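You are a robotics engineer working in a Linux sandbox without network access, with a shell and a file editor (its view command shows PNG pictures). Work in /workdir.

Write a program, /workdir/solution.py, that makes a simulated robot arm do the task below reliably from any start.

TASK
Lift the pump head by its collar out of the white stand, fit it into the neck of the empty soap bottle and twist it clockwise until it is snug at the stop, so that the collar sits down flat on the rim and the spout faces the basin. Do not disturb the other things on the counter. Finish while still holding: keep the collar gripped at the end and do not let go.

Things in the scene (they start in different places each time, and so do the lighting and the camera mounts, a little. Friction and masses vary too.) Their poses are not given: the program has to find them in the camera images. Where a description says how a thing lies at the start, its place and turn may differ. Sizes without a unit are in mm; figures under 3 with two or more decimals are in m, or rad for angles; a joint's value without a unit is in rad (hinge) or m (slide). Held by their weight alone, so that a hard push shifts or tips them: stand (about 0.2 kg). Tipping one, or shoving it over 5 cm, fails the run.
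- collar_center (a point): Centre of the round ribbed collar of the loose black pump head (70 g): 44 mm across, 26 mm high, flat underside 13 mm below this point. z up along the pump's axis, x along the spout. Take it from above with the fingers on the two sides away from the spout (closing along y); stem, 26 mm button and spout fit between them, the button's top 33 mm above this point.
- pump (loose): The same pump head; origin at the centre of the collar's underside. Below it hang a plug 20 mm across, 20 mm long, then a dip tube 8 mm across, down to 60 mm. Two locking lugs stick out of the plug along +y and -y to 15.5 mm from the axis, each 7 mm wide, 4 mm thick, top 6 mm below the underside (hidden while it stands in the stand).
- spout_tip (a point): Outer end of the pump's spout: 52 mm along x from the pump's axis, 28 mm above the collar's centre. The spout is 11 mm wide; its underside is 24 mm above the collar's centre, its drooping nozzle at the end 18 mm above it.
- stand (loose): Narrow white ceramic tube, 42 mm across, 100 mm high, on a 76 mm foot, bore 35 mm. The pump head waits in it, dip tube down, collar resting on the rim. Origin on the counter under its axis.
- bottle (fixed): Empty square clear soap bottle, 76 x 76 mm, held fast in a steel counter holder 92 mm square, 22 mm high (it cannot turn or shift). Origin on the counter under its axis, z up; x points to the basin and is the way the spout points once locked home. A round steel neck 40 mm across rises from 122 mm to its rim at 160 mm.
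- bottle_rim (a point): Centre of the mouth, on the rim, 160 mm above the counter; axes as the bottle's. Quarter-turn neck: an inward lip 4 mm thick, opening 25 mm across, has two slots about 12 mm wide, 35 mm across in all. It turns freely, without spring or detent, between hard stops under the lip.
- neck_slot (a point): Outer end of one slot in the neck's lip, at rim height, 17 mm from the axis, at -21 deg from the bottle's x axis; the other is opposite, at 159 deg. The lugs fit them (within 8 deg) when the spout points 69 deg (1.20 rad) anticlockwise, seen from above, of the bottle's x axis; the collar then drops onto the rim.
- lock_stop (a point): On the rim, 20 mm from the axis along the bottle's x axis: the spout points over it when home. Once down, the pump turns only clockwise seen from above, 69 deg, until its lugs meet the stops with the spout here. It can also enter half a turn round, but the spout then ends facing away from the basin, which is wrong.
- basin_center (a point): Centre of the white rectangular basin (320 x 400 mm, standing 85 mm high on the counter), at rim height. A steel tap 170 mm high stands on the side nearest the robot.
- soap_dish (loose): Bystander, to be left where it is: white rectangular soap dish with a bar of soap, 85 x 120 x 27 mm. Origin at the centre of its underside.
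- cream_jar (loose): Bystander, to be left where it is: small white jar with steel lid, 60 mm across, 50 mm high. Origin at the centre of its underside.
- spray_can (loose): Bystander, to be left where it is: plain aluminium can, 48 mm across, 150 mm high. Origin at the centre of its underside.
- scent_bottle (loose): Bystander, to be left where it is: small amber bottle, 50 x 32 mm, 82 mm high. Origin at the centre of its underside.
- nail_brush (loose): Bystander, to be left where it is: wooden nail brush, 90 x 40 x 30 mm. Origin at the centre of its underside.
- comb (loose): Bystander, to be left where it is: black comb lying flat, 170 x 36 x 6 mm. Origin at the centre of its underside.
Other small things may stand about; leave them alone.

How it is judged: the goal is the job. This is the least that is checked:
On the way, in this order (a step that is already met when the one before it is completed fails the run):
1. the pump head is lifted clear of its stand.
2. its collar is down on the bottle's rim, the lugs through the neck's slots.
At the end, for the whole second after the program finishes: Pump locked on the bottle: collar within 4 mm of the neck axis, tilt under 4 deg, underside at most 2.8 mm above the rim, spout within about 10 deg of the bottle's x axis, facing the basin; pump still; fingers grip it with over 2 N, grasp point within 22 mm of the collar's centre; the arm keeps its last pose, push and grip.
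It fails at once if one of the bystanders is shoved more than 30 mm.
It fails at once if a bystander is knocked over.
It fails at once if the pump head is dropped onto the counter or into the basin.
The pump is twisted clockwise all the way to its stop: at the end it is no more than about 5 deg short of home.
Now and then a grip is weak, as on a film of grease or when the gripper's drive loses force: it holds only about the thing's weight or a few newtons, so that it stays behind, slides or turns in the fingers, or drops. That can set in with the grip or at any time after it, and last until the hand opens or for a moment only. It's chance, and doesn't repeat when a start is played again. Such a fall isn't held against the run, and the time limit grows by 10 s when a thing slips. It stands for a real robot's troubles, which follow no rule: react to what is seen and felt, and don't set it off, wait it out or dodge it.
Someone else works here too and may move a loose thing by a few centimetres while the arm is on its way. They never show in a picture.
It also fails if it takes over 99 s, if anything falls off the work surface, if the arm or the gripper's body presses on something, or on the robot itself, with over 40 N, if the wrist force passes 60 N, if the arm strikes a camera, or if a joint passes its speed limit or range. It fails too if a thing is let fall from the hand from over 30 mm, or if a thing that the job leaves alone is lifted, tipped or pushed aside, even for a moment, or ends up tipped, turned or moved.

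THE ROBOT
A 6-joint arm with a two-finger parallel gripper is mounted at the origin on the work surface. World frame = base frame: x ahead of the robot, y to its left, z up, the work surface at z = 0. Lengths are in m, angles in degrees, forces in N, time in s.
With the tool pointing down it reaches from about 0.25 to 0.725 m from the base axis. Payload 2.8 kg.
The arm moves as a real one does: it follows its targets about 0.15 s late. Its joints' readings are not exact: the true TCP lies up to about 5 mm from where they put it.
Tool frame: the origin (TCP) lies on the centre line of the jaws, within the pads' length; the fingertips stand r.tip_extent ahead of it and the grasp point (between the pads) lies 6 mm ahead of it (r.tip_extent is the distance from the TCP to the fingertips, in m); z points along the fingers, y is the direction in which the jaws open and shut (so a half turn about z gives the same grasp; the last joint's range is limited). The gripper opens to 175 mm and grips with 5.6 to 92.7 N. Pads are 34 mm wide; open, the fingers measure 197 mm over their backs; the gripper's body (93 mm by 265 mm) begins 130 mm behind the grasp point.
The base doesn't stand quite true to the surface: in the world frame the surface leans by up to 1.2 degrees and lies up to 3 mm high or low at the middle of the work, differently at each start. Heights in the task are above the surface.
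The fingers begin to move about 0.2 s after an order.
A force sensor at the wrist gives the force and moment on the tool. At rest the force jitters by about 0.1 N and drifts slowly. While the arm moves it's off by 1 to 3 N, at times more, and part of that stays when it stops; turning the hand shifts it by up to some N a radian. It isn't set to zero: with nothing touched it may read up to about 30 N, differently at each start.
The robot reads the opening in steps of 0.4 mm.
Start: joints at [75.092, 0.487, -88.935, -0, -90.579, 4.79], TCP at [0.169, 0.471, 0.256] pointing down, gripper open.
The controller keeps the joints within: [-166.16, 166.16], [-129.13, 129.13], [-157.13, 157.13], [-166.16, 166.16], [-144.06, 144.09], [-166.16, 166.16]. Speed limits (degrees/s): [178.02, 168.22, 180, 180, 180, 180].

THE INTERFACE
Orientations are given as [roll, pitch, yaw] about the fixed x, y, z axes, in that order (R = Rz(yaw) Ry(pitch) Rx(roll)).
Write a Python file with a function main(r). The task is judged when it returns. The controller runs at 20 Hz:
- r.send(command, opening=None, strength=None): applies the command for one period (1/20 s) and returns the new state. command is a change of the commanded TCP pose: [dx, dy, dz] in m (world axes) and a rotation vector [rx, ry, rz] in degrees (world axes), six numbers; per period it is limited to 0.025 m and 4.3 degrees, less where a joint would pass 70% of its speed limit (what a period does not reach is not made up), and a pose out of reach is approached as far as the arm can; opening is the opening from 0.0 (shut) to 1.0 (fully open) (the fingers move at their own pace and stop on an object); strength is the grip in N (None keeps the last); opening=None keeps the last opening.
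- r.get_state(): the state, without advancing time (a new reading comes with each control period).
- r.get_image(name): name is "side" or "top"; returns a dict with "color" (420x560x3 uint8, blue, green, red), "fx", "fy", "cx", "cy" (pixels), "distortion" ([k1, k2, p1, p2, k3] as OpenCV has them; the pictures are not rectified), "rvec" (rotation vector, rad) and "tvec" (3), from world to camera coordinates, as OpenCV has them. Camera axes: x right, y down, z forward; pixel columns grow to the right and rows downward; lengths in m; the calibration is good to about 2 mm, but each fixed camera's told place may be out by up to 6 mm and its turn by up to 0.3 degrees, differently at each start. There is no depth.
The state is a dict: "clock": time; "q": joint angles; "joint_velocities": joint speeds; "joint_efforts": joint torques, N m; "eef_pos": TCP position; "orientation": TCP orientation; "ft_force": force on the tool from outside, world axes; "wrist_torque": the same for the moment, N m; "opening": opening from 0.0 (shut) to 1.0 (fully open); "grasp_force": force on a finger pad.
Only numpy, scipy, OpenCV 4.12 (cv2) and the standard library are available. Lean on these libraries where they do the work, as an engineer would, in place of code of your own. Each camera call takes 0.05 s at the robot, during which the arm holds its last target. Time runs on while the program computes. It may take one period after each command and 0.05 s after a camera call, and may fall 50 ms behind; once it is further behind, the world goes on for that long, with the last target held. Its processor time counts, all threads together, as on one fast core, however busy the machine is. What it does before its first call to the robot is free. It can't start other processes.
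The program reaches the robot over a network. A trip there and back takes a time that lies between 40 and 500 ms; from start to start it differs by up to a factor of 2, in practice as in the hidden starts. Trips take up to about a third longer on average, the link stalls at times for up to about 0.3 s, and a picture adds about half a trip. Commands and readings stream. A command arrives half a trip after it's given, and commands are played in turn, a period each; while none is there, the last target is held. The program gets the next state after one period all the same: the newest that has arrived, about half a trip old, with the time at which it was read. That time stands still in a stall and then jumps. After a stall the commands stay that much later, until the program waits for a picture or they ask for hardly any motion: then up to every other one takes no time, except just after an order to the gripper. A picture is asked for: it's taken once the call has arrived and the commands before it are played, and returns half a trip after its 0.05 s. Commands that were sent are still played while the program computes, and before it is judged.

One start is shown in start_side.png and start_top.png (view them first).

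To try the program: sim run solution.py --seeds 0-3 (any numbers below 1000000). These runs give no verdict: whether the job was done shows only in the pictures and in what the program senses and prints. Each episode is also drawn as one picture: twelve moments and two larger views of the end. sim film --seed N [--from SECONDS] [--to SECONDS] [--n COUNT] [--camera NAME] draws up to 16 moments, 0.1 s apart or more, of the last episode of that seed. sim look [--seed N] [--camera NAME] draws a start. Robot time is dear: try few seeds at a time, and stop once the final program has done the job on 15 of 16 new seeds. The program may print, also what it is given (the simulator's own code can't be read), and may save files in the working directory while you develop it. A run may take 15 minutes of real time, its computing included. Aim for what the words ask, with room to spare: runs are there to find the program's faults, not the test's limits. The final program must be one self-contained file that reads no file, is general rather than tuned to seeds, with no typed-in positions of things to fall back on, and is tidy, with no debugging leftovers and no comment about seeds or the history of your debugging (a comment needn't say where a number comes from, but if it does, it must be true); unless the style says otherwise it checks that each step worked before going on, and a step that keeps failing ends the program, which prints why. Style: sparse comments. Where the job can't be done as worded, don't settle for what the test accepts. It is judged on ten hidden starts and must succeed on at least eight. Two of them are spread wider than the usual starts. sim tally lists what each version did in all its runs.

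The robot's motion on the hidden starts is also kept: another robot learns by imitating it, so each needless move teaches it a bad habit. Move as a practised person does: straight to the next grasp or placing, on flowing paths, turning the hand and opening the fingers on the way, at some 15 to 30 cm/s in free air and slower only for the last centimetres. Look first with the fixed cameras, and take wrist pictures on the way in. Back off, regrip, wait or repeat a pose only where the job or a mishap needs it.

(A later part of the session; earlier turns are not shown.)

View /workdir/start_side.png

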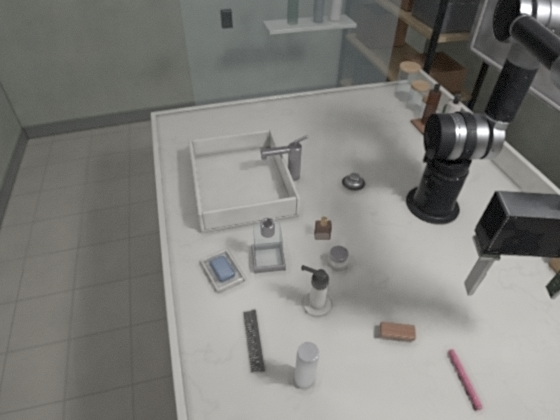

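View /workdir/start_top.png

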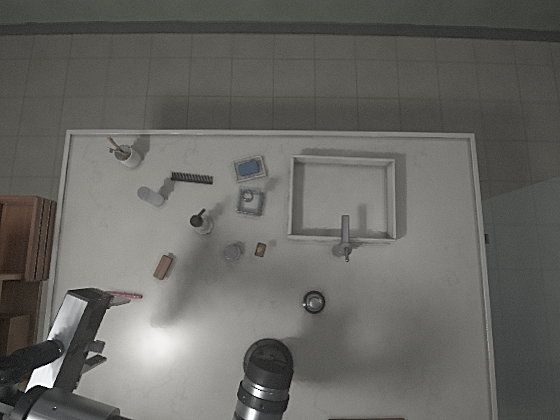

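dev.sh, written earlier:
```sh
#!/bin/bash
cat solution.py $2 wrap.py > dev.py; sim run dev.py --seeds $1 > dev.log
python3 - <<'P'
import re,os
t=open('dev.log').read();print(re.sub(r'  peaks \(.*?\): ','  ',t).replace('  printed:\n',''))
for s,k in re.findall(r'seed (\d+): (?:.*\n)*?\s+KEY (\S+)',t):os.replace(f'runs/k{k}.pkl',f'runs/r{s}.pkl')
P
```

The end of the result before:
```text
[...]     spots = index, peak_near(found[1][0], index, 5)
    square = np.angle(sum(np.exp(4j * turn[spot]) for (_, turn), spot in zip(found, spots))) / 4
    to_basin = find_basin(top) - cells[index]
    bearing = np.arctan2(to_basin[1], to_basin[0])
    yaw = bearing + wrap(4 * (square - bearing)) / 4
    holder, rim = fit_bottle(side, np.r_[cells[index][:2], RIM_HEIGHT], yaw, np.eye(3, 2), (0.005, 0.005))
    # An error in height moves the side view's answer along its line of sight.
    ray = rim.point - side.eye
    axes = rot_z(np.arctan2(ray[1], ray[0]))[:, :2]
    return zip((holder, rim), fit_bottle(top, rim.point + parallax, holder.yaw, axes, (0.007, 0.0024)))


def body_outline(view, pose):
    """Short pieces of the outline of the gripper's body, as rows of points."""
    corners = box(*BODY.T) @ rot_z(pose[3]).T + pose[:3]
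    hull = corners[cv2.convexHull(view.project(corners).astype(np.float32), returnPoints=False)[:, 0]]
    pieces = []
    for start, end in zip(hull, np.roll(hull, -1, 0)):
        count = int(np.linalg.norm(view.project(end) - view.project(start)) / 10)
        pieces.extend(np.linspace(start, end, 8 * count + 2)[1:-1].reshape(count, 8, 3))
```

```bash
cd /workdir && sed -n 420,850p solution.py
```

```bash
cd /workdir && sed -n 1,420p solution.py; cat dev.sh wrap.py; sim tally
```

```text
        pieces.extend(np.linspace(start, end, 8 * count + 2)[1:-1].reshape(count, 8, 3))
    return np.array(pieces)


def find_hand(view, pose, offset):
    """Points on the body's outline, where they appear, and the outline's normal there."""
    pieces = body_outline(view, pose)
    middles = pieces.mean(1)
    normals = np.cross(middles - view.eye, pieces[:, 0] - pieces[:, -1])
    normals /= np.linalg.norm(normals, axis=1, keepdims=True)

    def rise(points):
        """The outward step in brightness at each piece."""
        outer, inner = (view.sample(points.reshape(-1, 8 * len(pieces), 3) + np.repeat(side * normals, 8, 0), view.grey)
                        for side in (0.001, -0.001))
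        return (outer - inner).reshape(-1, len(pieces), 8).mean(2)

    shifts = grid((0, 0), (0.016, 0.016), 0, 0.001)[..., :2].reshape(-1, 2) @ np.linalg.svd([pose[:3] - view.eye])[2][1:]
    score = np.sqrt(np.maximum(rise(pieces + offset + shifts[:, None, None]), 0) + 3).sum(1)
    offset = offset + shifts[score.argmax()]
    steps = np.linspace(-0.003, 0.003, 31)
    profile = rise(pieces + offset + steps[:, None, None, None] * normals[:, None])
    crest = np.maximum(profile - 0.8 * profile.max(0), 0) + 1e-9
    clear = (profile.max(0) > 8) & (np.maximum(profile[0], profile[-1]) < 0.8 * profile.max(0))
    clear &= (abs(view.project(middles) - view.centre) < view.centre - 12).all(1)
    seen = middles + offset + (steps @ crest / crest.sum(0))[:, None] * normals
    return middles[clear], seen[clear], normals[clear]


# How the pump sits in the hand: its origin along x and z, and its yaw.
Hold = namedtuple("Hold", "x z yaw")


def held(points, hold, pose):
    """Points of the pump, in the world, when a hand at pose holds it so."""
    return (points @ rot_z(hold.yaw).T + [hold.x, 0, hold.z]) @ rot_z(pose[3]).T + pose[:3]


def find_slip(view, pose, hold):
    """How far the pump has slid along x and z in a hand that appears at pose.

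    It is judged by the spout, seen from the side; None if that cannot be made out.
    """
    axes = rot_z(pose[3])
    *fingers, body = [box(*solid.T) @ axes.T + pose[:3] for solid in hand_solids(COLLAR)]
    far, near = fingers if (view.eye - pose[:3]) @ axes[:, 1] > 0 else fingers[::-1]

    def darkness(slide):
        spout = held(SPOUT, hold, raised(pose, slide))
        shade = view.sample(spout + np.array([0, 0.014, -0.014])[:, None, None] * UP)
        return np.median(shade[1:].min(0) - shade[0]) * (1 - 10 * abs(slide))

    slide = max(np.arange(-0.020, 0.025, 0.002), key=darkness)
    if darkness(slide) < 0.1:
        return None

    def model(x):
        slid = Hold(hold.x + x[0], hold.z + slide + x[1], hold.yaw)
        return [("far", far), *((name, held(c, slid, pose)) for name, c in PUMP), ("near", near), ("body", body)]

    return Fit(view, model, (0.005, 0.003), focus=["spout"]).x + [0, slide]


class Survey:
    """Bundle adjustment that places the things in the arm's own frame.

    The unknowns are each camera's error, the counter's height and lean, the arm's small
    error at each look, and the places of the things.
    """

    def __init__(self):
        self.x = np.zeros(0)
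        self.prior = np.zeros(0)
        self.sigma = np.zeros(0)
        self.sightings = []
        self.cameras = {name: self.unknown([0.004] * 3 + [0.2 * DEG] * 3) for name in ("side", "top")}
        self.counter = self.unknown([0.003, 0.011, 0.011])
        self.middle = None

    def unknown(self, sigma, value=0.0):
        first = len(self.x)
        self.sigma = np.r_[self.sigma, sigma]
        self.prior = np.r_[self.prior, np.zeros(len(sigma)) + value]
        self.x = np.r_[self.x, self.prior[first:]]
        return slice(first, len(self.x))

    def thing(self, near):
        if self.middle is None:
            self.middle = near[:2]
        return self.unknown([0.1, 0.1], near[:2])

    def place(self, thing, height, x=None):
        x = self.x if x is None else x
        level, lean = x[self.counter][0], x[self.counter][1:]
        return np.r_[x[thing] - height * lean, level + lean @ (x[thing] - self.middle) + height]

    def apparent(self, view, point, x=None):
        """Where a point seems to lie by the camera's told calibration."""
        error = (self.x if x is None else x)[self.cameras[view.name]]
        return point + error[:3] + np.cross(error[3:], point - view.eye)

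    def add_thing(self, thing, sighting, sigma):
        across = np.linalg.svd([sighting.point - sighting.view.eye])[2][1:]
        self.sightings.append((sighting.view, lambda x: self.place(thing, sighting.point[2], x), sighting.point, across / sigma))

    def add_hand(self, views, poses):
        """Takes in the hand as the views show it; returns the unknown for the arm's error there."""
        error = self.unknown([0.001] * 3)
        for view, pose in zip(views, poses):
            centre = pose[:3] + rot_z(pose[3]) @ BODY.mean(0)
            points, seen, normals = find_hand(view, pose, self.apparent(view, centre) - centre)
            self.sightings.append((view, lambda x, points=points: points + x[error], seen, normals / 0.001))
        return error

    def misses(self, x):
        return np.concatenate([((self.apparent(view, locate(x), x) - seen) * gauge).sum(1)
                               for view, locate, seen, gauge in self.sightings])

    def solve(self):
        """The problem is all but linear: one Jacobian serves, with outliers weighted down."""
        miss = self.misses(self.x)
        jac = approx_fprime(self.x, self.misses, 1e-5)
        weight = np.ones(len(miss))
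        for _ in range(8):
            move = np.linalg.solve(jac.T * weight @ jac + np.diag(self.sigma ** -2),
                                   (self.prior - self.x) / self.sigma ** 2 - jac.T * weight @ miss)
            weight = 1 / (1 + ((miss + jac @ move) / 1.5) ** 2)
        self.x = self.x + move


# ---------------------------------------------------------------- motion

class Arm:
    """Streams poses of the hand and keeps the latest readings, which come lag seconds late."""

    def __init__(self, robot):
        self.robot = robot
        self.wrenches = []
        self.take(robot.get_state())
        self.pose = self.actual
        self.rest = self.wrenches[0]
        self.lag = 0.7

    def take(self, state):
        q = np.array(state["q"]) * DEG
        turns = q[0] - q[5]
        self.actual = np.r_[state["eef_pos"], turns + wrap(state["orientation"][2] * DEG - turns)]
        self.wrenches.append(np.r_[state["ft_force"], state["wrist_torque"]])
        self.gap = state["opening"] * FULL_OPENING
        self.squeeze = state["grasp_force"]

    def loads(self, count):
        """The latest forces and moments, less what the sensor read before contact."""
        return np.array(self.wrenches[-count:]) - self.rest

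    def step(self, pose, **gripper):
        change = pose - self.pose
        self.take(self.robot.send([*change[:3], 0.0, 0.0, change[3] / DEG], **gripper))
        self.pose = pose

    def wait(self, seconds, until=lambda: False):
        for _ in range(round(seconds / PERIOD)):
            if until():
                return True
            self.step(self.pose)
        return until()

    def catch_up(self):
        self.wait(self.lag + 0.1)

    def route(self, *legs, ease):
        """A path through (pose, speed) legs, with its corners, start and end rounded over ease seconds."""
        points, times = [self.pose], [0.0]
        for pose, speed in legs:
            change = pose - points[-1]
            points.append(pose)
            times.append(times[-1] + max(np.linalg.norm(change[:3]) / speed, abs(change[3]) / TURN_RATE, 1e-3))
        clock = np.arange(-ease / 2, times[-1] + ease / 2, PERIOD) + PERIOD
        path = np.transpose([np.interp(clock, times, values) for values in np.transpose(points)])
        window = np.hanning(2 * round(ease / PERIOD / 2) + 3)[1:-1]
        return convolve1d(path, window / window.sum(), axis=0, mode="nearest")

    def move(self, *legs, ease=0.5, abort=lambda: False, **gripper):
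        """Follows the legs; False if abort cut the move short."""
        path, lags = self.route(*legs, ease=ease), []
        for index, pose in enumerate(path):
            if abort():
                return False
            self.step(pose, **gripper)
            gripper = {}
            if np.linalg.norm(self.actual[:3] - path[0, :3]) > 0.02:
                lags.append(index - np.linalg.norm(path[:, :3] - self.actual[:3], axis=1).argmin())
        if len(lags) > 5:
            self.lag = np.clip(np.median(lags) * PERIOD, 0.3, 1.0)
        return True

    def lower(self, goal, earliest, lowest):
        """Moves over goal and down until something is felt, which may be from height earliest on.

        From there the command never runs far ahead of the readings, which bounds the force.
        Returns the height of the contact, or None on reaching the height lowest.
        """
        earliest = min(earliest, self.pose[2])
        path = self.route((at_height(goal, max(earliest, self.pose[2] - 0.008)), 0.05),
                          (at_height(goal, earliest), 0.12),
                          (at_height(goal, min(earliest, goal[2] + 0.002)), 0.0038 / self.lag),
                          (at_height(goal, lowest), 0.0026 / self.lag), ease=0.4)
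        first, index = len(self.wrenches) - 2, 0
        for _ in range(len(path) + 100):
            self.rest = np.median(self.wrenches[first:][-24:], 0)
            push = self.loads(2)[:, 2]
            if push.min() > (2.0 if self.actual[2] < earliest + 0.002 else 6.0):
                height = self.actual[2]
                self.move((at_height(self.pose, height), 0.05), ease=0.1)
                return height
            if self.actual[2] < lowest + 0.0012:
                return None
            if index < len(path) - 1 and path[index + 1, 2] > min(self.actual[2], earliest) - 0.005:
                index += 1
            self.step(path[index])
        raise Failure("the hand is stuck on its way down")

    def look(self, *names):
        """Pictures from the named cameras, and the hand's pose in each."""
        self.wait(0.15)
        views, poses = [], []
        for name in names:
            views.append(View(name, self.robot.get_image(name)))
            self.take(self.robot.get_state())
            poses.append(self.actual)
        return views, poses

    def open(self, gap):
        self.step(self.pose, opening=gap / FULL_OPENING)
        if not self.wait(2.5, lambda: self.gap > gap - 0.008):
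            raise Failure("the fingers do not open")

    def close(self):
        self.step(self.pose, opening=0.0, strength=GRIP_FORCE)
        self.wait(2.0, lambda: self.squeeze > 1 and self.gap < COLLAR + 0.003 or self.gap < 0.005)
        self.rest = np.median(self.wrenches[-6:-1], 0)
        self.wait(0.2)

    def on_collar(self):
        return abs(self.gap - COLLAR) < 0.003

    def firm(self):
        return self.on_collar() and self.squeeze > 0.85 * GRIP_FORCE


# ---------------------------------------------------------------- the job

class Aim:
    """Where the neck may really be, as weighted guesses: along and across the spout, and turn."""

    def __init__(self):
        draw = np.random.default_rng(0).standard_normal((3000, 3)) * [0.0011, 0.0018, 2 * DEG]
        self.guesses = draw * np.where(np.arange(len(draw)) % 4, 1, 2.5)[:, None]
        self.weights = np.ones(len(draw))
        self.best = np.zeros(3)

    def blocked(self, by_lugs, spot):
        """Takes in a try that landed on the lip, at spot in the pump's frame."""
        miss = self.best - self.guesses
        off = np.hypot(*miss[:, :2].T) + 1e-9

        def beyond(value, limit):
            return expit((value - limit) / 0.0003)

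        def felt_at(x, y):
            return np.exp(-((x - spot[0]) ** 2 + (y - spot[1]) ** 2) / (2 * 0.006 ** 2))

        if by_lugs:
            likely = 0
            for side in (-1, 1):
                sideways = miss[:, 0] - side * 0.014 * miss[:, 2]
                likely += beyond(abs(sideways), 0.0025) * felt_at(0.0035 * np.sign(sideways), side * 0.013)
                likely += beyond(side * miss[:, 1], 0.0018) * felt_at(0, side * 0.0155)
            likely *= 1 - beyond(off, 0.003)
        else:
            likely = beyond(off, 0.0025) * felt_at(*(0.010 * miss[:, :2].T / off))
        scaled = self.guesses * [1, 1, 0.014]
        tried = cdist(scaled, [self.best * [1, 1, 0.014]])[:, 0]
        self.weights *= likely + 0.01 * beyond(tried, 0.002)
        chance = np.exp(-cdist(scaled[:500], scaled, "sqeuclidean") / (2 * 0.0012 ** 2)) @ self.weights
        self.best = self.guesses[chance.argmax()]


class Job:
    def __init__(self, robot):
        self.arm = Arm(robot)
        self.survey = Survey()
        self.start = self.arm.pose
        self.aim = Aim()
        self.shift = np.zeros(3)
        self.slipped = False

    def run(self):
        self.survey_scene()
        self.pick()
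        error = self.inspect("side", "top")
        self.rim = self.survey.place(self.bottle, RIM_HEIGHT) - error
        for _ in range(3):
            if self.lock(seated=self.insert()):
                return
            print("the lugs are not under the lip: inserting the pump head anew")
            self.withdraw()
        raise Failure("the pump head does not go into the neck")

    def survey_scene(self):
        survey = self.survey
        views = [View(name, self.arm.robot.get_image(name)) for name in ("side", "top")]
        pump = find_pump(views)
        holder, rim = find_bottle(*views, pump[1].point - pump[0].point)
        self.pump, self.bottle = survey.thing(pump[0].point), survey.thing(rim[0].point)
        for sighting in pump:
            survey.add_thing(self.pump, sighting, 0.0006)
        for sighting, sigma in zip(holder + rim, (0.0015, 0.003, 0.0006, 0.0008)):
            survey.add_thing(self.bottle, sighting, sigma)
        survey.add_hand(views, [self.start] * 2)
        survey.solve()
        self.side, self.last_seen = views[0], pump[0]
        self.spout, self.home = mean_yaw(pump), mean_yaw(holder)

    def pick(self):
        """Takes the pump head out of its stand and brings it over the neck."""
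        arm = self.arm
        self.reach()
        for _ in range(5):
            if self.grip() and self.carry():
                return
            print("no sure hold on the pump head: taking it again")
            self.put_back()
            if arm.on_collar():
                arm.open(AJAR)
                arm.move((self.grasp, 0.05), ease=0.2)
            else:
                arm.open(WIDE)
                self.reach()
        raise Failure("the pump head could not be lifted out of its stand")

    def grasp_pose(self, error=0):
        origin = self.survey.place(self.pump, STAND_HEIGHT) - error
        bearing = np.arctan2(origin[1], origin[0])
        yaw = bearing + np.clip(wrap(self.spout - bearing), -WRIST_RANGE, WRIST_RANGE)
        if abs(wrap(self.spout - yaw)) > 25 * DEG:
            raise Failure("the spout points where the wrist cannot follow")
        return np.r_[origin + GRIP_HEIGHT * UP, yaw]

    def stand_view(self):
        """The pose on the way in, nearest the pump, that leaves its surroundings in view."""
        grasp = self.grasp_pose()
        back = np.r_[self.start[:2] - grasp[:2], 0, 0]
        back /= max(np.linalg.norm(back), 0.12)
        around = grid(grasp[:2], (0.04, 0.04), grasp[2] + 0.015, 0.02)
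        poses = [raised(grasp, up) + out * back for up in np.arange(0.09, 0.2, 0.02) for out in np.arange(0.04, 0.15, 0.02)]
        return min(poses, key=lambda p: np.linalg.norm(p - grasp) + hidden(self.side, around, p, WIDE, 0.012).mean())

    def reach(self):
        """Brings the open fingers around the collar, with a look at hand and pump on the way."""
        arm, survey = self.arm, self.survey
        clear = at_height(arm.pose, max(arm.pose[2], self.grasp_pose()[2] + 0.09))
        arm.move((clear, 0.15), (self.stand_view(), TRAVEL), ease=0.7, opening=WIDE / FULL_OPENING)
        views, poses = arm.look("side", "top")
        error = survey.add_hand(views, poses)
        seen = find_pump_again(views[0], self.last_seen, poses[0])
        if np.linalg.norm(seen.point - self.last_seen.point) > 0.0025 or abs(wrap(seen.yaw - self.last_seen.yaw)) > 5 * DEG:
            print("the pump head has been moved")
            self.pump, self.spout = survey.thing(seen.point), seen.yaw
            survey.add_thing(self.pump, seen, 0.0006)
        self.last_seen = seen
        survey.solve()
        self.rim = survey.place(self.bottle, RIM_HEIGHT)
        self.grasp = self.grasp_pose(survey.x[error])
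        arm.move((raised(self.grasp, 0.08), 0.2), (raised(self.grasp, 0.015), 0.16), (self.grasp, 0.06))

    def grip(self):
        arm = self.arm
        arm.close()
        origin = (raised(self.grasp, -GRIP_HEIGHT) - arm.actual)[:3] @ rot_z(arm.actual[3])
        self.hold = Hold(origin[0], origin[2], wrap(self.spout - arm.actual[3]))
        return arm.firm()

    def over_neck(self, height, heading):
        """The hand's pose that has the collar height above the rim and the spout along heading."""
        yaw = heading - self.hold.yaw
        return np.r_[self.rim + self.shift + height * UP - rot_z(yaw) @ [self.hold.x, 0, self.hold.z], yaw]

    def neck_view(self):
        """The pose over the neck, turned least from the entry, that shows the spout."""
        turns = sorted(np.arange(-50, 55, 5) * DEG, key=abs)
        poses = [self.over_neck(TUBE_DEPTH + 0.016, self.home + LOCK_TURN + turn) for turn in turns]
        return next((p for p in poses if not hidden(self.side, held(SPOUT, self.hold, p), p, COLLAR, 0.007).any()), poses[0])

    def carry(self):
        """Lifts the pump head and brings it over the neck; False if it has to be taken again."""
        arm = self.arm
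        end = self.neck_view()

        def losing():
            over_stand = np.linalg.norm(arm.pose[:2] - self.grasp[:2]) < 0.005
            self.slipped |= not over_stand and not arm.firm()
            return not (arm.firm() if over_stand else arm.on_collar())

        return arm.move((raised(self.grasp, 0.02), 0.1), (at_height(self.grasp, end[2]), 0.2), (end, TRAVEL),
                        ease=0.7, abort=losing)

    def put_back(self):
        """Sets whatever is still in the fingers down in the stand; it may hang by its button."""
        arm, droop = self.arm, 0.045
        if arm.pose[2] < self.grasp[2] + 0.002:
            return
        arm.catch_up()
        if arm.gap < 0.01:
            return
        if np.linalg.norm(arm.pose[:2] - self.grasp[:2]) > 0.008:
            clear = max(arm.pose[2], self.grasp[2] + TUBE_DEPTH + droop + 0.03)
            arm.move((at_height(arm.pose, clear), 0.15), (at_height(self.grasp, clear), 0.15))
        arm.lower(self.grasp, self.grasp[2] + droop, self.grasp[2] - 0.002)

    def inspect(self, *cameras):
        """Looks at how the pump sits in the hand; returns the arm's error at this pose."""
        arm, survey = self.arm, self.survey
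        views, poses = arm.look(*cameras)
        error = survey.add_hand(views, poses)
        survey.solve()
        hand = np.r_[survey.apparent(views[0], poses[0][:3] + survey.x[error]), poses[0][3]]
        slip = find_slip(views[0], hand, self.hold) if arm.on_collar() else None
        self.slipped |= not arm.firm()
        if slip is not None and abs(slip).max() > (0.002 if self.slipped else 0.005):
            print("the pump head has slid in the fingers")
```

```text
"""Lift the pump head out of its stand, fit it into the soap bottle and twist it home."""
from collections import namedtuple
from itertools import product

import cv2
import numpy as np
from scipy.ndimage import convolve1d
from scipy.optimize import approx_fprime
from scipy.spatial.distance import cdist
from scipy.special import expit

cv2.setNumThreads(1)

DEG = np.pi / 180
UP = np.array([0.0, 0.0, 1.0])
PERIOD = 0.05
FULL_OPENING = 0.175

STAND_HEIGHT = 0.100
RIM_HEIGHT = 0.160
COLLAR = 0.044
PLUG_DEPTH = 0.020
LUG_DEPTH = 0.010
TUBE_DEPTH = 0.060
LOCK_TURN = 69 * DEG

# The hand's frame has its origin at the TCP, z up and the jaws along y.
BODY = np.array([[-0.0294, -0.1313, 0.1412], [0.0294, 0.1313, 0.2446]])
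SENSOR_HEIGHT = 0.260
GRIP_HEIGHT = 0.021
GRIP_FORCE = 60.0
WIDE = 0.085
AJAR = 0.064
TRAVEL = 0.26
TURN_RATE = 70 * DEG
WRIST_RANGE = 155 * DEG
STOP_TORQUE = 0.24
MOST_GIVE = np.array([0.0025, 0.0025, 0.001, 0])

CELL = 0.003
REACH = (0.47, 0.0), (0.33, 0.63)


class Failure(Exception):
    pass


def wrap(angle):
    return (angle + np.pi) % (2 * np.pi) - np.pi


def rot_z(angle):
    c, s = np.cos(angle), np.sin(angle)
    return np.array([[c, -s, 0], [s, c, 0], [0, 0, 1]])


def at_height(pose, z):
    """A pose of the hand is [x, y, z, yaw], with the fingers pointing down."""
    return np.r_[pose[:2], z, pose[3]]


def raised(pose, height):
    return at_height(pose, pose[2] + height)


# ---------------------------------------------------------------- shapes
# A model is a far-to-near list of (face name, corners of a convex solid).

def disc(radius, z):
    a = np.linspace(0, 2 * np.pi, 24, endpoint=False)
    return np.c_[radius * np.cos(a), radius * np.sin(a), np.full(len(a), z)]


def cylinder(radius, z0, z1):
    return np.vstack([disc(radius, z0), disc(radius, z1)])


def box(xs, ys, zs):
    return np.array(list(product(xs, ys, zs)), float)


def placed(model, origin, rot):
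    return [(name, corners @ rot.T + origin) for name, corners in model]


# The black pump looks about 0.8 mm smaller all round than it is.
PUMP = [("pump", cylinder(0.0212, 0.0008, 0.0252)),
        ("pump", cylinder(0.007, 0.025, 0.037)),
        ("pump", cylinder(0.0123, 0.0368, 0.0452)),
        ("pump", box((0, 0.036), (-0.0048, 0.0048), (0.0376, 0.0443))),
        ("spout", box((0.033, 0.0512), (-0.0048, 0.0048), (0.0376, 0.0443))),
        ("spout", box((0.0448, 0.0512), (-0.0035, 0.0035), (0.0318, 0.040)))]
SPOUT = box((0.030, 0.036, 0.042, 0.048), [0], [0.041])
STAND = [("stand", cylinder(0.021, -STAND_HEIGHT, 0))]


def bottle_models(eye):
    """Holder and neck, origin at the rim, for a camera at eye in that frame."""
    base, top, shoulder = -RIM_HEIGHT, 0.022 - RIM_HEIGHT, -0.038
    walls, tops, glass = [], [], []
    for k in range(4):
        turn = rot_z(k * np.pi / 2)
        x = 0.046 if eye @ turn[:, 0] > 0.043 else 0.039
        walls.append((f"wall{k}", box([x], (-x, x), (base, top)) @ turn.T))
        tops.append(("top", box((0.039, 0.046), (-0.046, 0.046), [top]) @ turn.T))
        glass.append((f"glass{k}", box([0.038], (-0.038, 0.038), (top, shoulder)) @ turn.T))
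    floor = [("floor", box((-0.039, 0.039), (-0.039, 0.039), [top]))]
    slots = box((-0.017, 0.017), (-0.006, 0.006), [0]) @ rot_z(LOCK_TURN - np.pi / 2).T
    neck = [("neck", cylinder(0.020, shoulder, 0)), ("rim", disc(0.020, 0)),
            ("mouth", disc(0.0125, 0)), ("mouth", slots), ("bore", disc(0.017, shoulder))]
    return floor + walls + tops + glass, neck


def hand_solids(gap):
    """Corners (low, high) of the finger on -y, the finger on +y and the body."""
    finger = np.array([[-0.017, gap / 2, -0.017], [0.017, gap / 2 + 0.012, BODY[0, 2]]])
    return [np.sort(finger * [1, -1, 1], 0), finger, BODY]


def hidden(view, points, pose, gap, margin=0.0):
    """Which of the points the hand hides from the camera."""
    axes = rot_z(pose[3])
    start = (points - pose[:3]) @ axes
    ray = (view.eye - pose[:3]) @ axes - start
    hit = np.zeros(points.shape[:-1], bool)
    for low, high in hand_solids(gap):
        a, b = (low - margin - start) / ray, (high + margin - start) / ray
        hit |= np.maximum(np.minimum(a, b).max(-1), 0) < np.maximum(a, b).min(-1)
    return hit


# ---------------------------------------------------------------- pictures

class View:
    def __init__(self, name, shot):
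        self.name = name
        self.rot = cv2.Rodrigues(np.asarray(shot["rvec"], float))[0]
        self.eye = -self.rot.T @ np.ravel(shot["tvec"])
        self.focal = np.array([shot["fx"], shot["fy"]])
        self.centre = np.array([shot["cx"], shot["cy"]])
        self.distortion = np.ravel(shot["distortion"])
        grey = cv2.cvtColor(shot["color"], cv2.COLOR_BGR2GRAY).astype(np.float32)
        self.grey = cv2.GaussianBlur(grey, (0, 0), 0.6)
        self.log = np.log(grey + 10)

    def project(self, points):
        # cv2.projectPoints always builds a Jacobian, too slow for whole grids.
        cam = (points - self.eye) @ self.rot.T
        x, y = cam[..., 0] / cam[..., 2], cam[..., 1] / cam[..., 2]
        k1, k2, p1, p2, k3 = self.distortion
        r2 = x * x + y * y
        radial = 1 + r2 * (k1 + r2 * (k2 + r2 * k3))
        u = x * radial + 2 * p1 * x * y + p2 * (r2 + 2 * x * x)
        v = y * radial + 2 * p2 * x * y + p1 * (r2 + 2 * y * y)
        return np.stack([u, v], -1) * self.focal + self.centre

    def sample(self, points, image=None):
        image = self.log if image is None else image
        pixels = self.project(points).astype(np.float32)
        return cv2.remap(image, pixels, None, cv2.INTER_CUBIC, borderMode=cv2.BORDER_REPLICATE)


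class Fit:
    """Fits a model's parameters to a picture, each face taking whatever smooth shade suits it.

    Only pixels near the faces named in focus count. sigma is how far each parameter is
    expected to lie from zero; x is the result and deviation its uncertainty.
    """

    def __init__(self, view, model, sigma, focus=None, margin=3, scan=False):
        self.view, self.model, self.sigma = view, model, np.array(sigma)
        self.x = np.zeros(len(sigma))
        parts = model(self.x)
        self.names = list(dict.fromkeys(["ground"] + [name for name, _ in parts]))
        focus = focus or self.names[1:]
        self.focus = [self.names.index(name) for name in focus]
        self.margin = margin
        pixels = view.project(np.vstack([c for name, c in parts if name in focus]))
        self.low = np.maximum(pixels.min(0).astype(int) - margin - 7, 0)
        high = np.minimum(pixels.max(0).astype(int) + margin + 8, view.grey.shape[::-1])
        if (high - self.low).min() < 8:
            raise Failure("the thing to be measured is out of the picture")
        self.patch = view.grey[self.low[1]:high[1], self.low[0]:high[0]]
        if scan:
            self.scan()
        for _ in range(12):
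            if self.improve() < 0.05:
                break

    def render(self, x):
        """The share of each pixel that each face covers."""
        layers = np.zeros(self.patch.shape + (len(self.names),), np.float32)
        layers[..., 0] = 1
        for name, corners in self.model(x):
            hull = cv2.convexHull((self.view.project(corners) - self.low).astype(np.float32))[:, 0]
            u0, v0 = np.maximum(hull.min(0).astype(int) - 1, 0)
            u1, v1 = np.minimum(hull.max(0).astype(int) + 3, self.patch.shape[::-1])
            if len(hull) < 3 or u1 <= u0 or v1 <= v0:
                continue
            edge = np.roll(hull, -1, 0) - hull
            normal = edge[:, ::-1] * np.float32([1, -1]) / (np.hypot(*edge.T)[:, None] + 1e-9)
            us = np.arange(u0, u1, dtype=np.float32) * normal[:, :1] - (normal * hull).sum(1)[:, None]
            vs = np.arange(v0, v1, dtype=np.float32) * normal[:, 1:]
            cover = np.clip(0.5 - (us[:, None, :] + vs[:, :, None]).max(0), 0, 1)
            window = layers[v0:v1, u0:u1]
            if name == "bore":
                cover *= window[..., self.names.index("mouth")]
            elif not name.startswith("glass"):
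                window *= 1 - cover[..., None]
            window[..., self.names.index(name)] += cover
        return cv2.GaussianBlur(layers, (5, 5), 0.65)

    def design(self, margin):
        """The pixels in use, their face shares, and the linear model of their shades."""
        layers = self.render(self.x)
        used = spread(layers[..., self.focus].sum(2), margin) > 0.4
        if used.sum() < 30:
            raise Failure("the thing to be measured is hidden")
        cover = layers[used]
        mass = cover.sum(0) + 1e-3
        dv, du = ((c[:, None] - c @ cover / mass) / 10 for c in np.nonzero(used))
        terms = np.stack([np.ones_like(du), du, dv, du * du, dv * dv, du * dv], 1)
        ridge = np.diag(np.repeat([1e-3, 0.5, 0.5, 3, 3, 3], len(self.names)))
        return used, cover, terms, (terms * cover[:, None]).reshape(len(cover), -1), ridge

    def pixels(self, x):
        return self.view.project(np.vstack([corners for _, corners in self.model(x)]))

    def scan(self):
        """Tries the shifts of the first two parameters within 2.5 sigma, keeping the best."""
        used, _, _, basis, ridge = self.design(self.margin + 2)
        moves = grid((0, 0), 2.5 * self.sigma[:2], 0, 0.0015)[..., :2].reshape(-1, 2)
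        rates = [(self.pixels(self.x + d) - self.pixels(self.x)).mean(0) / 0.001 for d in 0.001 * np.eye(len(self.x))[:2]]
        pixels = (np.argwhere(used)[:, None, ::-1] + self.low + moves @ rates).astype(np.float32)
        seen = cv2.remap(self.view.grey, pixels, None, cv2.INTER_CUBIC, borderMode=cv2.BORDER_REPLICATE)
        error = seen - basis @ np.linalg.solve(basis.T @ basis + ridge, basis.T @ seen)
        cost = np.log1p((error / 4) ** 2).sum(0) / 10 + ((moves / self.sigma[:2]) ** 2).sum(1)
        self.x[:2] += moves[cost.argmin()]

    def improve(self):
        """One robust Gauss-Newton step; returns its size in pixels."""
        used, cover, terms, basis, ridge = self.design(self.margin)
        seen = self.patch[used]
        weight = np.ones(len(seen))
        for _ in range(3):
            weighted = basis.T * weight
            gram = weighted @ basis + ridge
            shades = np.linalg.solve(gram, weighted @ seen)
            error = seen - basis @ shades
            noise = 1.5 * np.median(abs(error)) + 1
            weight = 1 / (1 + (error / (2.5 * noise)) ** 2)
        paint = (terms * shades.reshape(6, -1)).sum(1)
        steps = np.minimum(self.sigma / 20, 0.01)
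        jac = np.stack([((self.render(self.x + d)[used] - cover) * paint).sum(1) for d in np.diag(steps)], 1) / steps
        jac -= basis @ np.linalg.solve(gram, weighted @ jac)
        weight /= (3 * noise) ** 2
        cov = np.linalg.inv(jac.T * weight @ jac + np.diag(self.sigma ** -2))
        self.deviation = np.sqrt(np.diag(cov))
        move = cov @ (jac.T * weight @ error - self.x / self.sigma ** 2)
        size = abs(self.pixels(self.x + move) - self.pixels(self.x)).max()
        self.x += move * min(1.3, 1.5 / (size + 1e-9))
        return size


def grid(centre, half, z, cell=CELL):
    xs, ys = (c + np.arange(-h, h + 1e-9, cell) for c, h in zip(centre, half))
    x, y = np.meshgrid(xs, ys, indexing="ij")
    return np.dstack([x, y, np.full_like(x, z)])


def peak(score):
    return np.unravel_index(score.argmax(), score.shape)


def peak_near(score, index, cells):
    i, j = np.indices(score.shape)
    return peak(np.where(np.hypot(i - index[0], j - index[1]) <= cells + 0.5, score, -np.inf))


def spread(score, cells):
    return cv2.dilate(score, cv2.getStructuringElement(cv2.MORPH_ELLIPSE, (2 * cells + 1,) * 2))


def dark_spot(plan, radius, ring):
    """How much darker a disc is than most of the ring around it, for each centre."""
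    y, x = np.mgrid[-14:15, -14:15] * CELL
    r, sector = np.hypot(x, y), np.arctan2(y, x) // (np.pi / 3) % 6

    def mean(mask):
        return cv2.filter2D(plan, -1, (mask / mask.sum()).astype(np.float32))

    around = np.sort([mean((r >= ring[0]) & (r < ring[1]) & (sector == k)) for k in range(6)], 0)
    return around[1:3].mean(0) - mean(r < radius)


def outline(plan, half, angles):
    """Edge strength around a rectangle (half sides in cells) and its best angle, for each centre."""
    plan = cv2.GaussianBlur(plan, (0, 0), 0.7)
    size, shape = int(np.hypot(*plan.shape)), plan.shape[::-1]
    best, turn = np.zeros_like(plan), np.zeros_like(plan)
    for angle in angles:
        warp = cv2.getRotationMatrix2D((shape[0] / 2, shape[1] / 2), -angle / DEG, 1)
        warp[:, 2] += (size - np.array(shape)) / 2
        turned = cv2.warpAffine(plan, warp, (size, size), borderMode=cv2.BORDER_REPLICATE)
        slopes = [abs(cv2.Sobel(turned, -1, axis, 1 - axis, scale=1 / 8)) for axis in (0, 1)]
        score = 1
        for axis in (0, 1):
            length = 2 * half[1 - axis] - 3
            edge = np.clip((slopes[axis] - slopes[1 - axis]) / 0.04, 0, 1)
            edge = cv2.dilate(edge, np.ones((1, 3) if axis else (3, 1), np.uint8))
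            edge = cv2.blur(edge, (1, length) if axis else (length, 1))
            score = score * np.roll(edge, half[axis], axis) * np.roll(edge, -half[axis], axis)
        score = cv2.warpAffine(np.maximum(score, 0) ** 0.25, warp, shape, flags=cv2.WARP_INVERSE_MAP | cv2.INTER_LINEAR)
        turn[score > best] = angle
        best = np.maximum(best, score)
    return best, turn


# point lies on the camera's ray to the thing; yaw_sigma is the uncertainty of yaw.
Sighting = namedtuple("Sighting", "view point yaw yaw_sigma", defaults=(None, None))


def mean_yaw(sightings):
    return np.angle(sum(np.exp(1j * s.yaw) / s.yaw_sigma ** 2 for s in sightings))


def fit_pump(view, origin, yaw):
    fit = Fit(view, lambda x: placed(STAND + PUMP, origin + [x[0], x[1], 0], rot_z(yaw + x[2])),
              (0.01, 0.01, 0.2), focus=["pump", "spout"])
    return Sighting(view, origin + [*fit.x[:2], 0], yaw + fit.x[2], fit.deviation[2])


def pump_score(view, cells):
    return dark_spot(view.sample(cells + 0.016 * UP), 0.018, (0.030, 0.040))


def spout_direction(views, origins):
    yaws = np.arange(-180, 180, 4) * DEG
    spouts = np.array([SPOUT @ rot_z(yaw).T for yaw in yaws])
    shade = sum(view.sample(spouts + origin).mean(1) for view, origin in zip(views, origins))
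    return yaws[(4 * shade - np.roll(shade, 5) - np.roll(shade, -5)).argmin()]


def find_pump(views):
    """The pump head upright in its stand, as each view has it."""
    cells = grid(*REACH, STAND_HEIGHT)
    scores = [pump_score(view, cells) for view in views]
    both = np.sqrt(np.prod([np.maximum(spread(score, 5), 0) for score in scores], 0))
    if both.max() < 0.25:
        raise Failure("the pump head is not to be seen in its stand")
    origins = [cells[peak_near(score, peak(both), 5)] for score in scores]
    yaw = spout_direction(views, origins)
    return [fit_pump(view, origin, yaw) for view, origin in zip(views, origins)]


def find_pump_again(view, last, hand):
    """The pump head near its last sighting by the same camera, the hand now being close by."""
    cells = grid(last.point[:2], (0.12, 0.12), STAND_HEIGHT)
    distance = np.linalg.norm(cells - last.point, axis=2)
    others = np.maximum(pump_score(last.view, cells), 0) * (distance > 0.025)
    score = (pump_score(view, cells) - others) * (distance < 0.08)
    score[hidden(view, cells + 0.016 * UP, hand, WIDE, 0.008)] = 0
    if score.max() < 0.2:
        raise Failure("the pump head is no longer in its stand")
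    origin = cells[peak(score)]
    return fit_pump(view, origin, last.yaw if distance[peak(score)] < 0.005 else spout_direction([view], [origin]))


def find_basin(top):
    cells = grid((0.3, 0), (0.7, 0.9), 0.085, 0.008)
    score, _ = outline(top.sample(cells), (19, 24), np.arange(0, 180, 5) * DEG)
    if score.max() < 0.4:
        raise Failure("the basin is not to be seen")
    return cells[peak(score)]


def fit_bottle(view, rim, yaw, axes, sigma):
    """Sightings of the holder and the rim, sought within sigma of rim along the two axes."""
    holder, neck = bottle_models(rot_z(-yaw) @ (view.eye - rim))

    def model(x):
        origin, rot = rim + axes @ x[:2], rot_z(yaw + x[2])
        return placed(holder, origin, rot) + placed(neck, origin + [x[3], x[4], 0], rot)

    fit = Fit(view, model, (*sigma, 0.2, 0.0015, 0.0015), margin=2, scan=True)
    origin = rim + axes @ fit.x[:2]
    return (Sighting(view, origin - (RIM_HEIGHT - 0.015) * UP, yaw + fit.x[2], fit.deviation[2]),
            Sighting(view, origin + [*fit.x[3:], 0]))


def find_bottle(side, top, parallax):
    """The holder and the rim as each view has them; parallax is roughly how the views differ."""
    cells = grid(*REACH, 0.018)
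    found = [outline(v.sample(cells), (14, 14), np.arange(0, 90, 9) * DEG) for v in (side, top)]
    mouth = dark_spot(side.sample(grid(*REACH, RIM_HEIGHT)), 0.011, (0.016, 0.028))
    in_side = found[0][0] * np.sqrt(np.clip(spread(mouth, 3) / 0.25, 0, 1))
    both = spread(in_side, 2) * spread(found[1][0], 5)
    if both.max() < 0.25:
        raise Failure("the bottle is not to be seen")
    index = peak_near(in_side, peak(both), 2)
    spots = index, peak_near(found[1][0], index, 5)
    square = np.angle(sum(np.exp(4j * turn[spot]) for (_, turn), spot in zip(found, spots))) / 4
    to_basin = find_basin(top) - cells[index]
    bearing = np.arctan2(to_basin[1], to_basin[0])
    yaw = bearing + wrap(4 * (square - bearing)) / 4
    holder, rim = fit_bottle(side, np.r_[cells[index][:2], RIM_HEIGHT], yaw, np.eye(3, 2), (0.005, 0.005))
    # An error in height moves the side view's answer along its line of sight.
    ray = rim.point - side.eye
    axes = rot_z(np.arctan2(ray[1], ray[0]))[:, :2]
    return zip((holder, rim), fit_bottle(top, rim.point + parallax, holder.yaw, axes, (0.007, 0.0024)))


def body_outline(view, pose):
    """Short pieces of the outline of the gripper's body, as rows of points."""
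    corners = box(*BODY.T) @ rot_z(pose[3]).T + pose[:3]
    hull = corners[cv2.convexHull(view.project(corners).astype(np.float32), returnPoints=False)[:, 0]]
    pieces = []
    for start, end in zip(hull, np.roll(hull, -1, 0)):
        count = int(np.linalg.norm(view.project(end) - view.project(start)) / 10)
        pieces.extend(np.linspace(start, end, 8 * count + 2)[1:-1].reshape(count, 8, 3))
#!/bin/bash
cat solution.py $2 wrap.py > dev.py; sim run dev.py --seeds $1 > dev.log
python3 - <<'P'
import re,os
t=open('dev.log').read();print(re.sub(r'  peaks \(.*?\): ','  ',t).replace('  printed:\n',''))
for s,k in re.findall(r'seed (\d+): (?:.*\n)*?\s+KEY (\S+)',t):os.replace(f'runs/k{k}.pkl',f'runs/r{s}.pkl')
P


_main = main
FAULT = globals().get('FAULT', {})
def _trace(obj,name,fmt):
    f=getattr(obj,name) if not isinstance(obj,dict) else obj[name]
    def g(*a,**k):
        o=f(*a,**k);print(' .',name,fmt(a,o));return o
    if isinstance(obj,dict):obj[name]=g
    else:setattr(obj,name,g)
np.set_printoptions(precision=2,suppress=True)
_J=[];_T=[]
_trace(globals(),'find_slip',lambda a,o:o is not None and o*1e3)
_trace(globals(),'find_pump_again',lambda a,o:((o.point-a[1].point)[:2]*1e3,round(float(o.yaw-a[1].yaw)/DEG,1)))
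_trace(Arm,'lower',lambda a,o:(a[0].robot.log[-1][2]['clock'],float(a[0].lag),o and round(float(o-a[1][2])*1e3,1),_J[0].shift*1e3))
_trace(Job,'back_off',lambda a,o:o is not None and o*1e3)
_trace(Job,'twist',lambda a,o:(a[0].arm.robot.log[-1][2]['clock'],o and round(float(o-a[0].home)/DEG,1)))
_trace(Job,'lock',lambda a,o:(o,round(float(a[0].heading()-a[0].home)/DEG,1),a[0].arm.loads(3).mean(0)))
_init=Job.__init__
def _i(s,r):_J.append(s);_init(s,r)
Job.__init__=_i
def main(r):
    import pickle
    class Proxy:
        tip_extent=r.tip_extent
        def __init__(s): s.log=[];s.looks=[];s.cmd=np.zeros(6);s.fresh=True
        def get_state(s): return r.get_state()
        def send(s,c,**k):
            if 'hook' in FAULT:k=FAULT['hook'](s,k)
            s.cmd=s.cmd+c;st=r.send(c,**k);s.log.append((s.cmd,k,st));s.fresh=True;return st
        def get_image(s,n):
            d=r.get_image(n)
            if s.fresh:s.looks.append([])
            s.fresh=False;s.looks[-1].append((n,d,r.get_state()));return d
    p=Proxy()
    try:_main(p);print(' . end',r.get_state()['clock']);p.fresh=True;p.get_image('side')
    finally:
        k='%.4f'%p.looks[0][0][1]['tvec'][0];print('KEY',k)
        pickle.dump(dict(log=p.log,looks=p.looks),open('runs/k%s.pkl'%k,'wb'))
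versions 1-5: 36 runs
version 6, dev.py: 8 runs, on seeds 10-17; peak wrist force 38 N, highest fall 0 mm, largest shift of a thing to be left alone 0 mm
version 7, dev.py: 3 runs, on seeds 11-13; peak wrist force 29 N, highest fall 0 mm, largest shift of a thing to be left alone 0 mm
version 8, dev.py: 1 runs, on seeds 6; peak wrist force 29 N, highest fall 0 mm, largest shift of a thing to be left alone 0 mm
version 9, dev.py: 1 runs, on seeds 10; peak wrist force 31 N, highest fall 6 mm, largest shift of a thing to be left alone 0 mm
version 10, dev.py: 1 runs, on seeds 13; peak wrist force 28 N, highest fall 0 mm, largest shift of a thing to be left alone 0 mm
version 11, dev.py: 1 runs, on seeds 10; peak wrist force 24 N, highest fall 0 mm, largest shift of a thing to be left alone 0 mm
version 12, dev.py: 1 runs, on seeds 13; peak wrist force 31 N, highest fall 0 mm, largest shift of a thing to be left alone 0 mm
version 13, dev.py: 4 runs, on seeds 18-21; peak wrist force 28 N, highest fall 0 mm, largest shift of a thing to be left alone 0 mm
version 14, dev.py: 1 runs, on seeds 13; peak wrist force 27 N, highest fall 0 mm, largest shift of a thing to be left alone 0 mm
version 15, dev.py: 1 runs, on seeds 4; peak wrist force 27 N, highest fall 0 mm, largest shift of a thing to be left alone 0 mm
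version 16, dev.py: 1 runs, on seeds 6; peak wrist force 18 N, highest fall 1 mm, largest shift of a thing to be left alone 0 mm
version 17, dev.py: 1 runs, on seeds 6; peak wrist force 23 N, highest fall 1 mm, largest shift of a thing to be left alone 0 mm
The program as it stands hasn't run.
```

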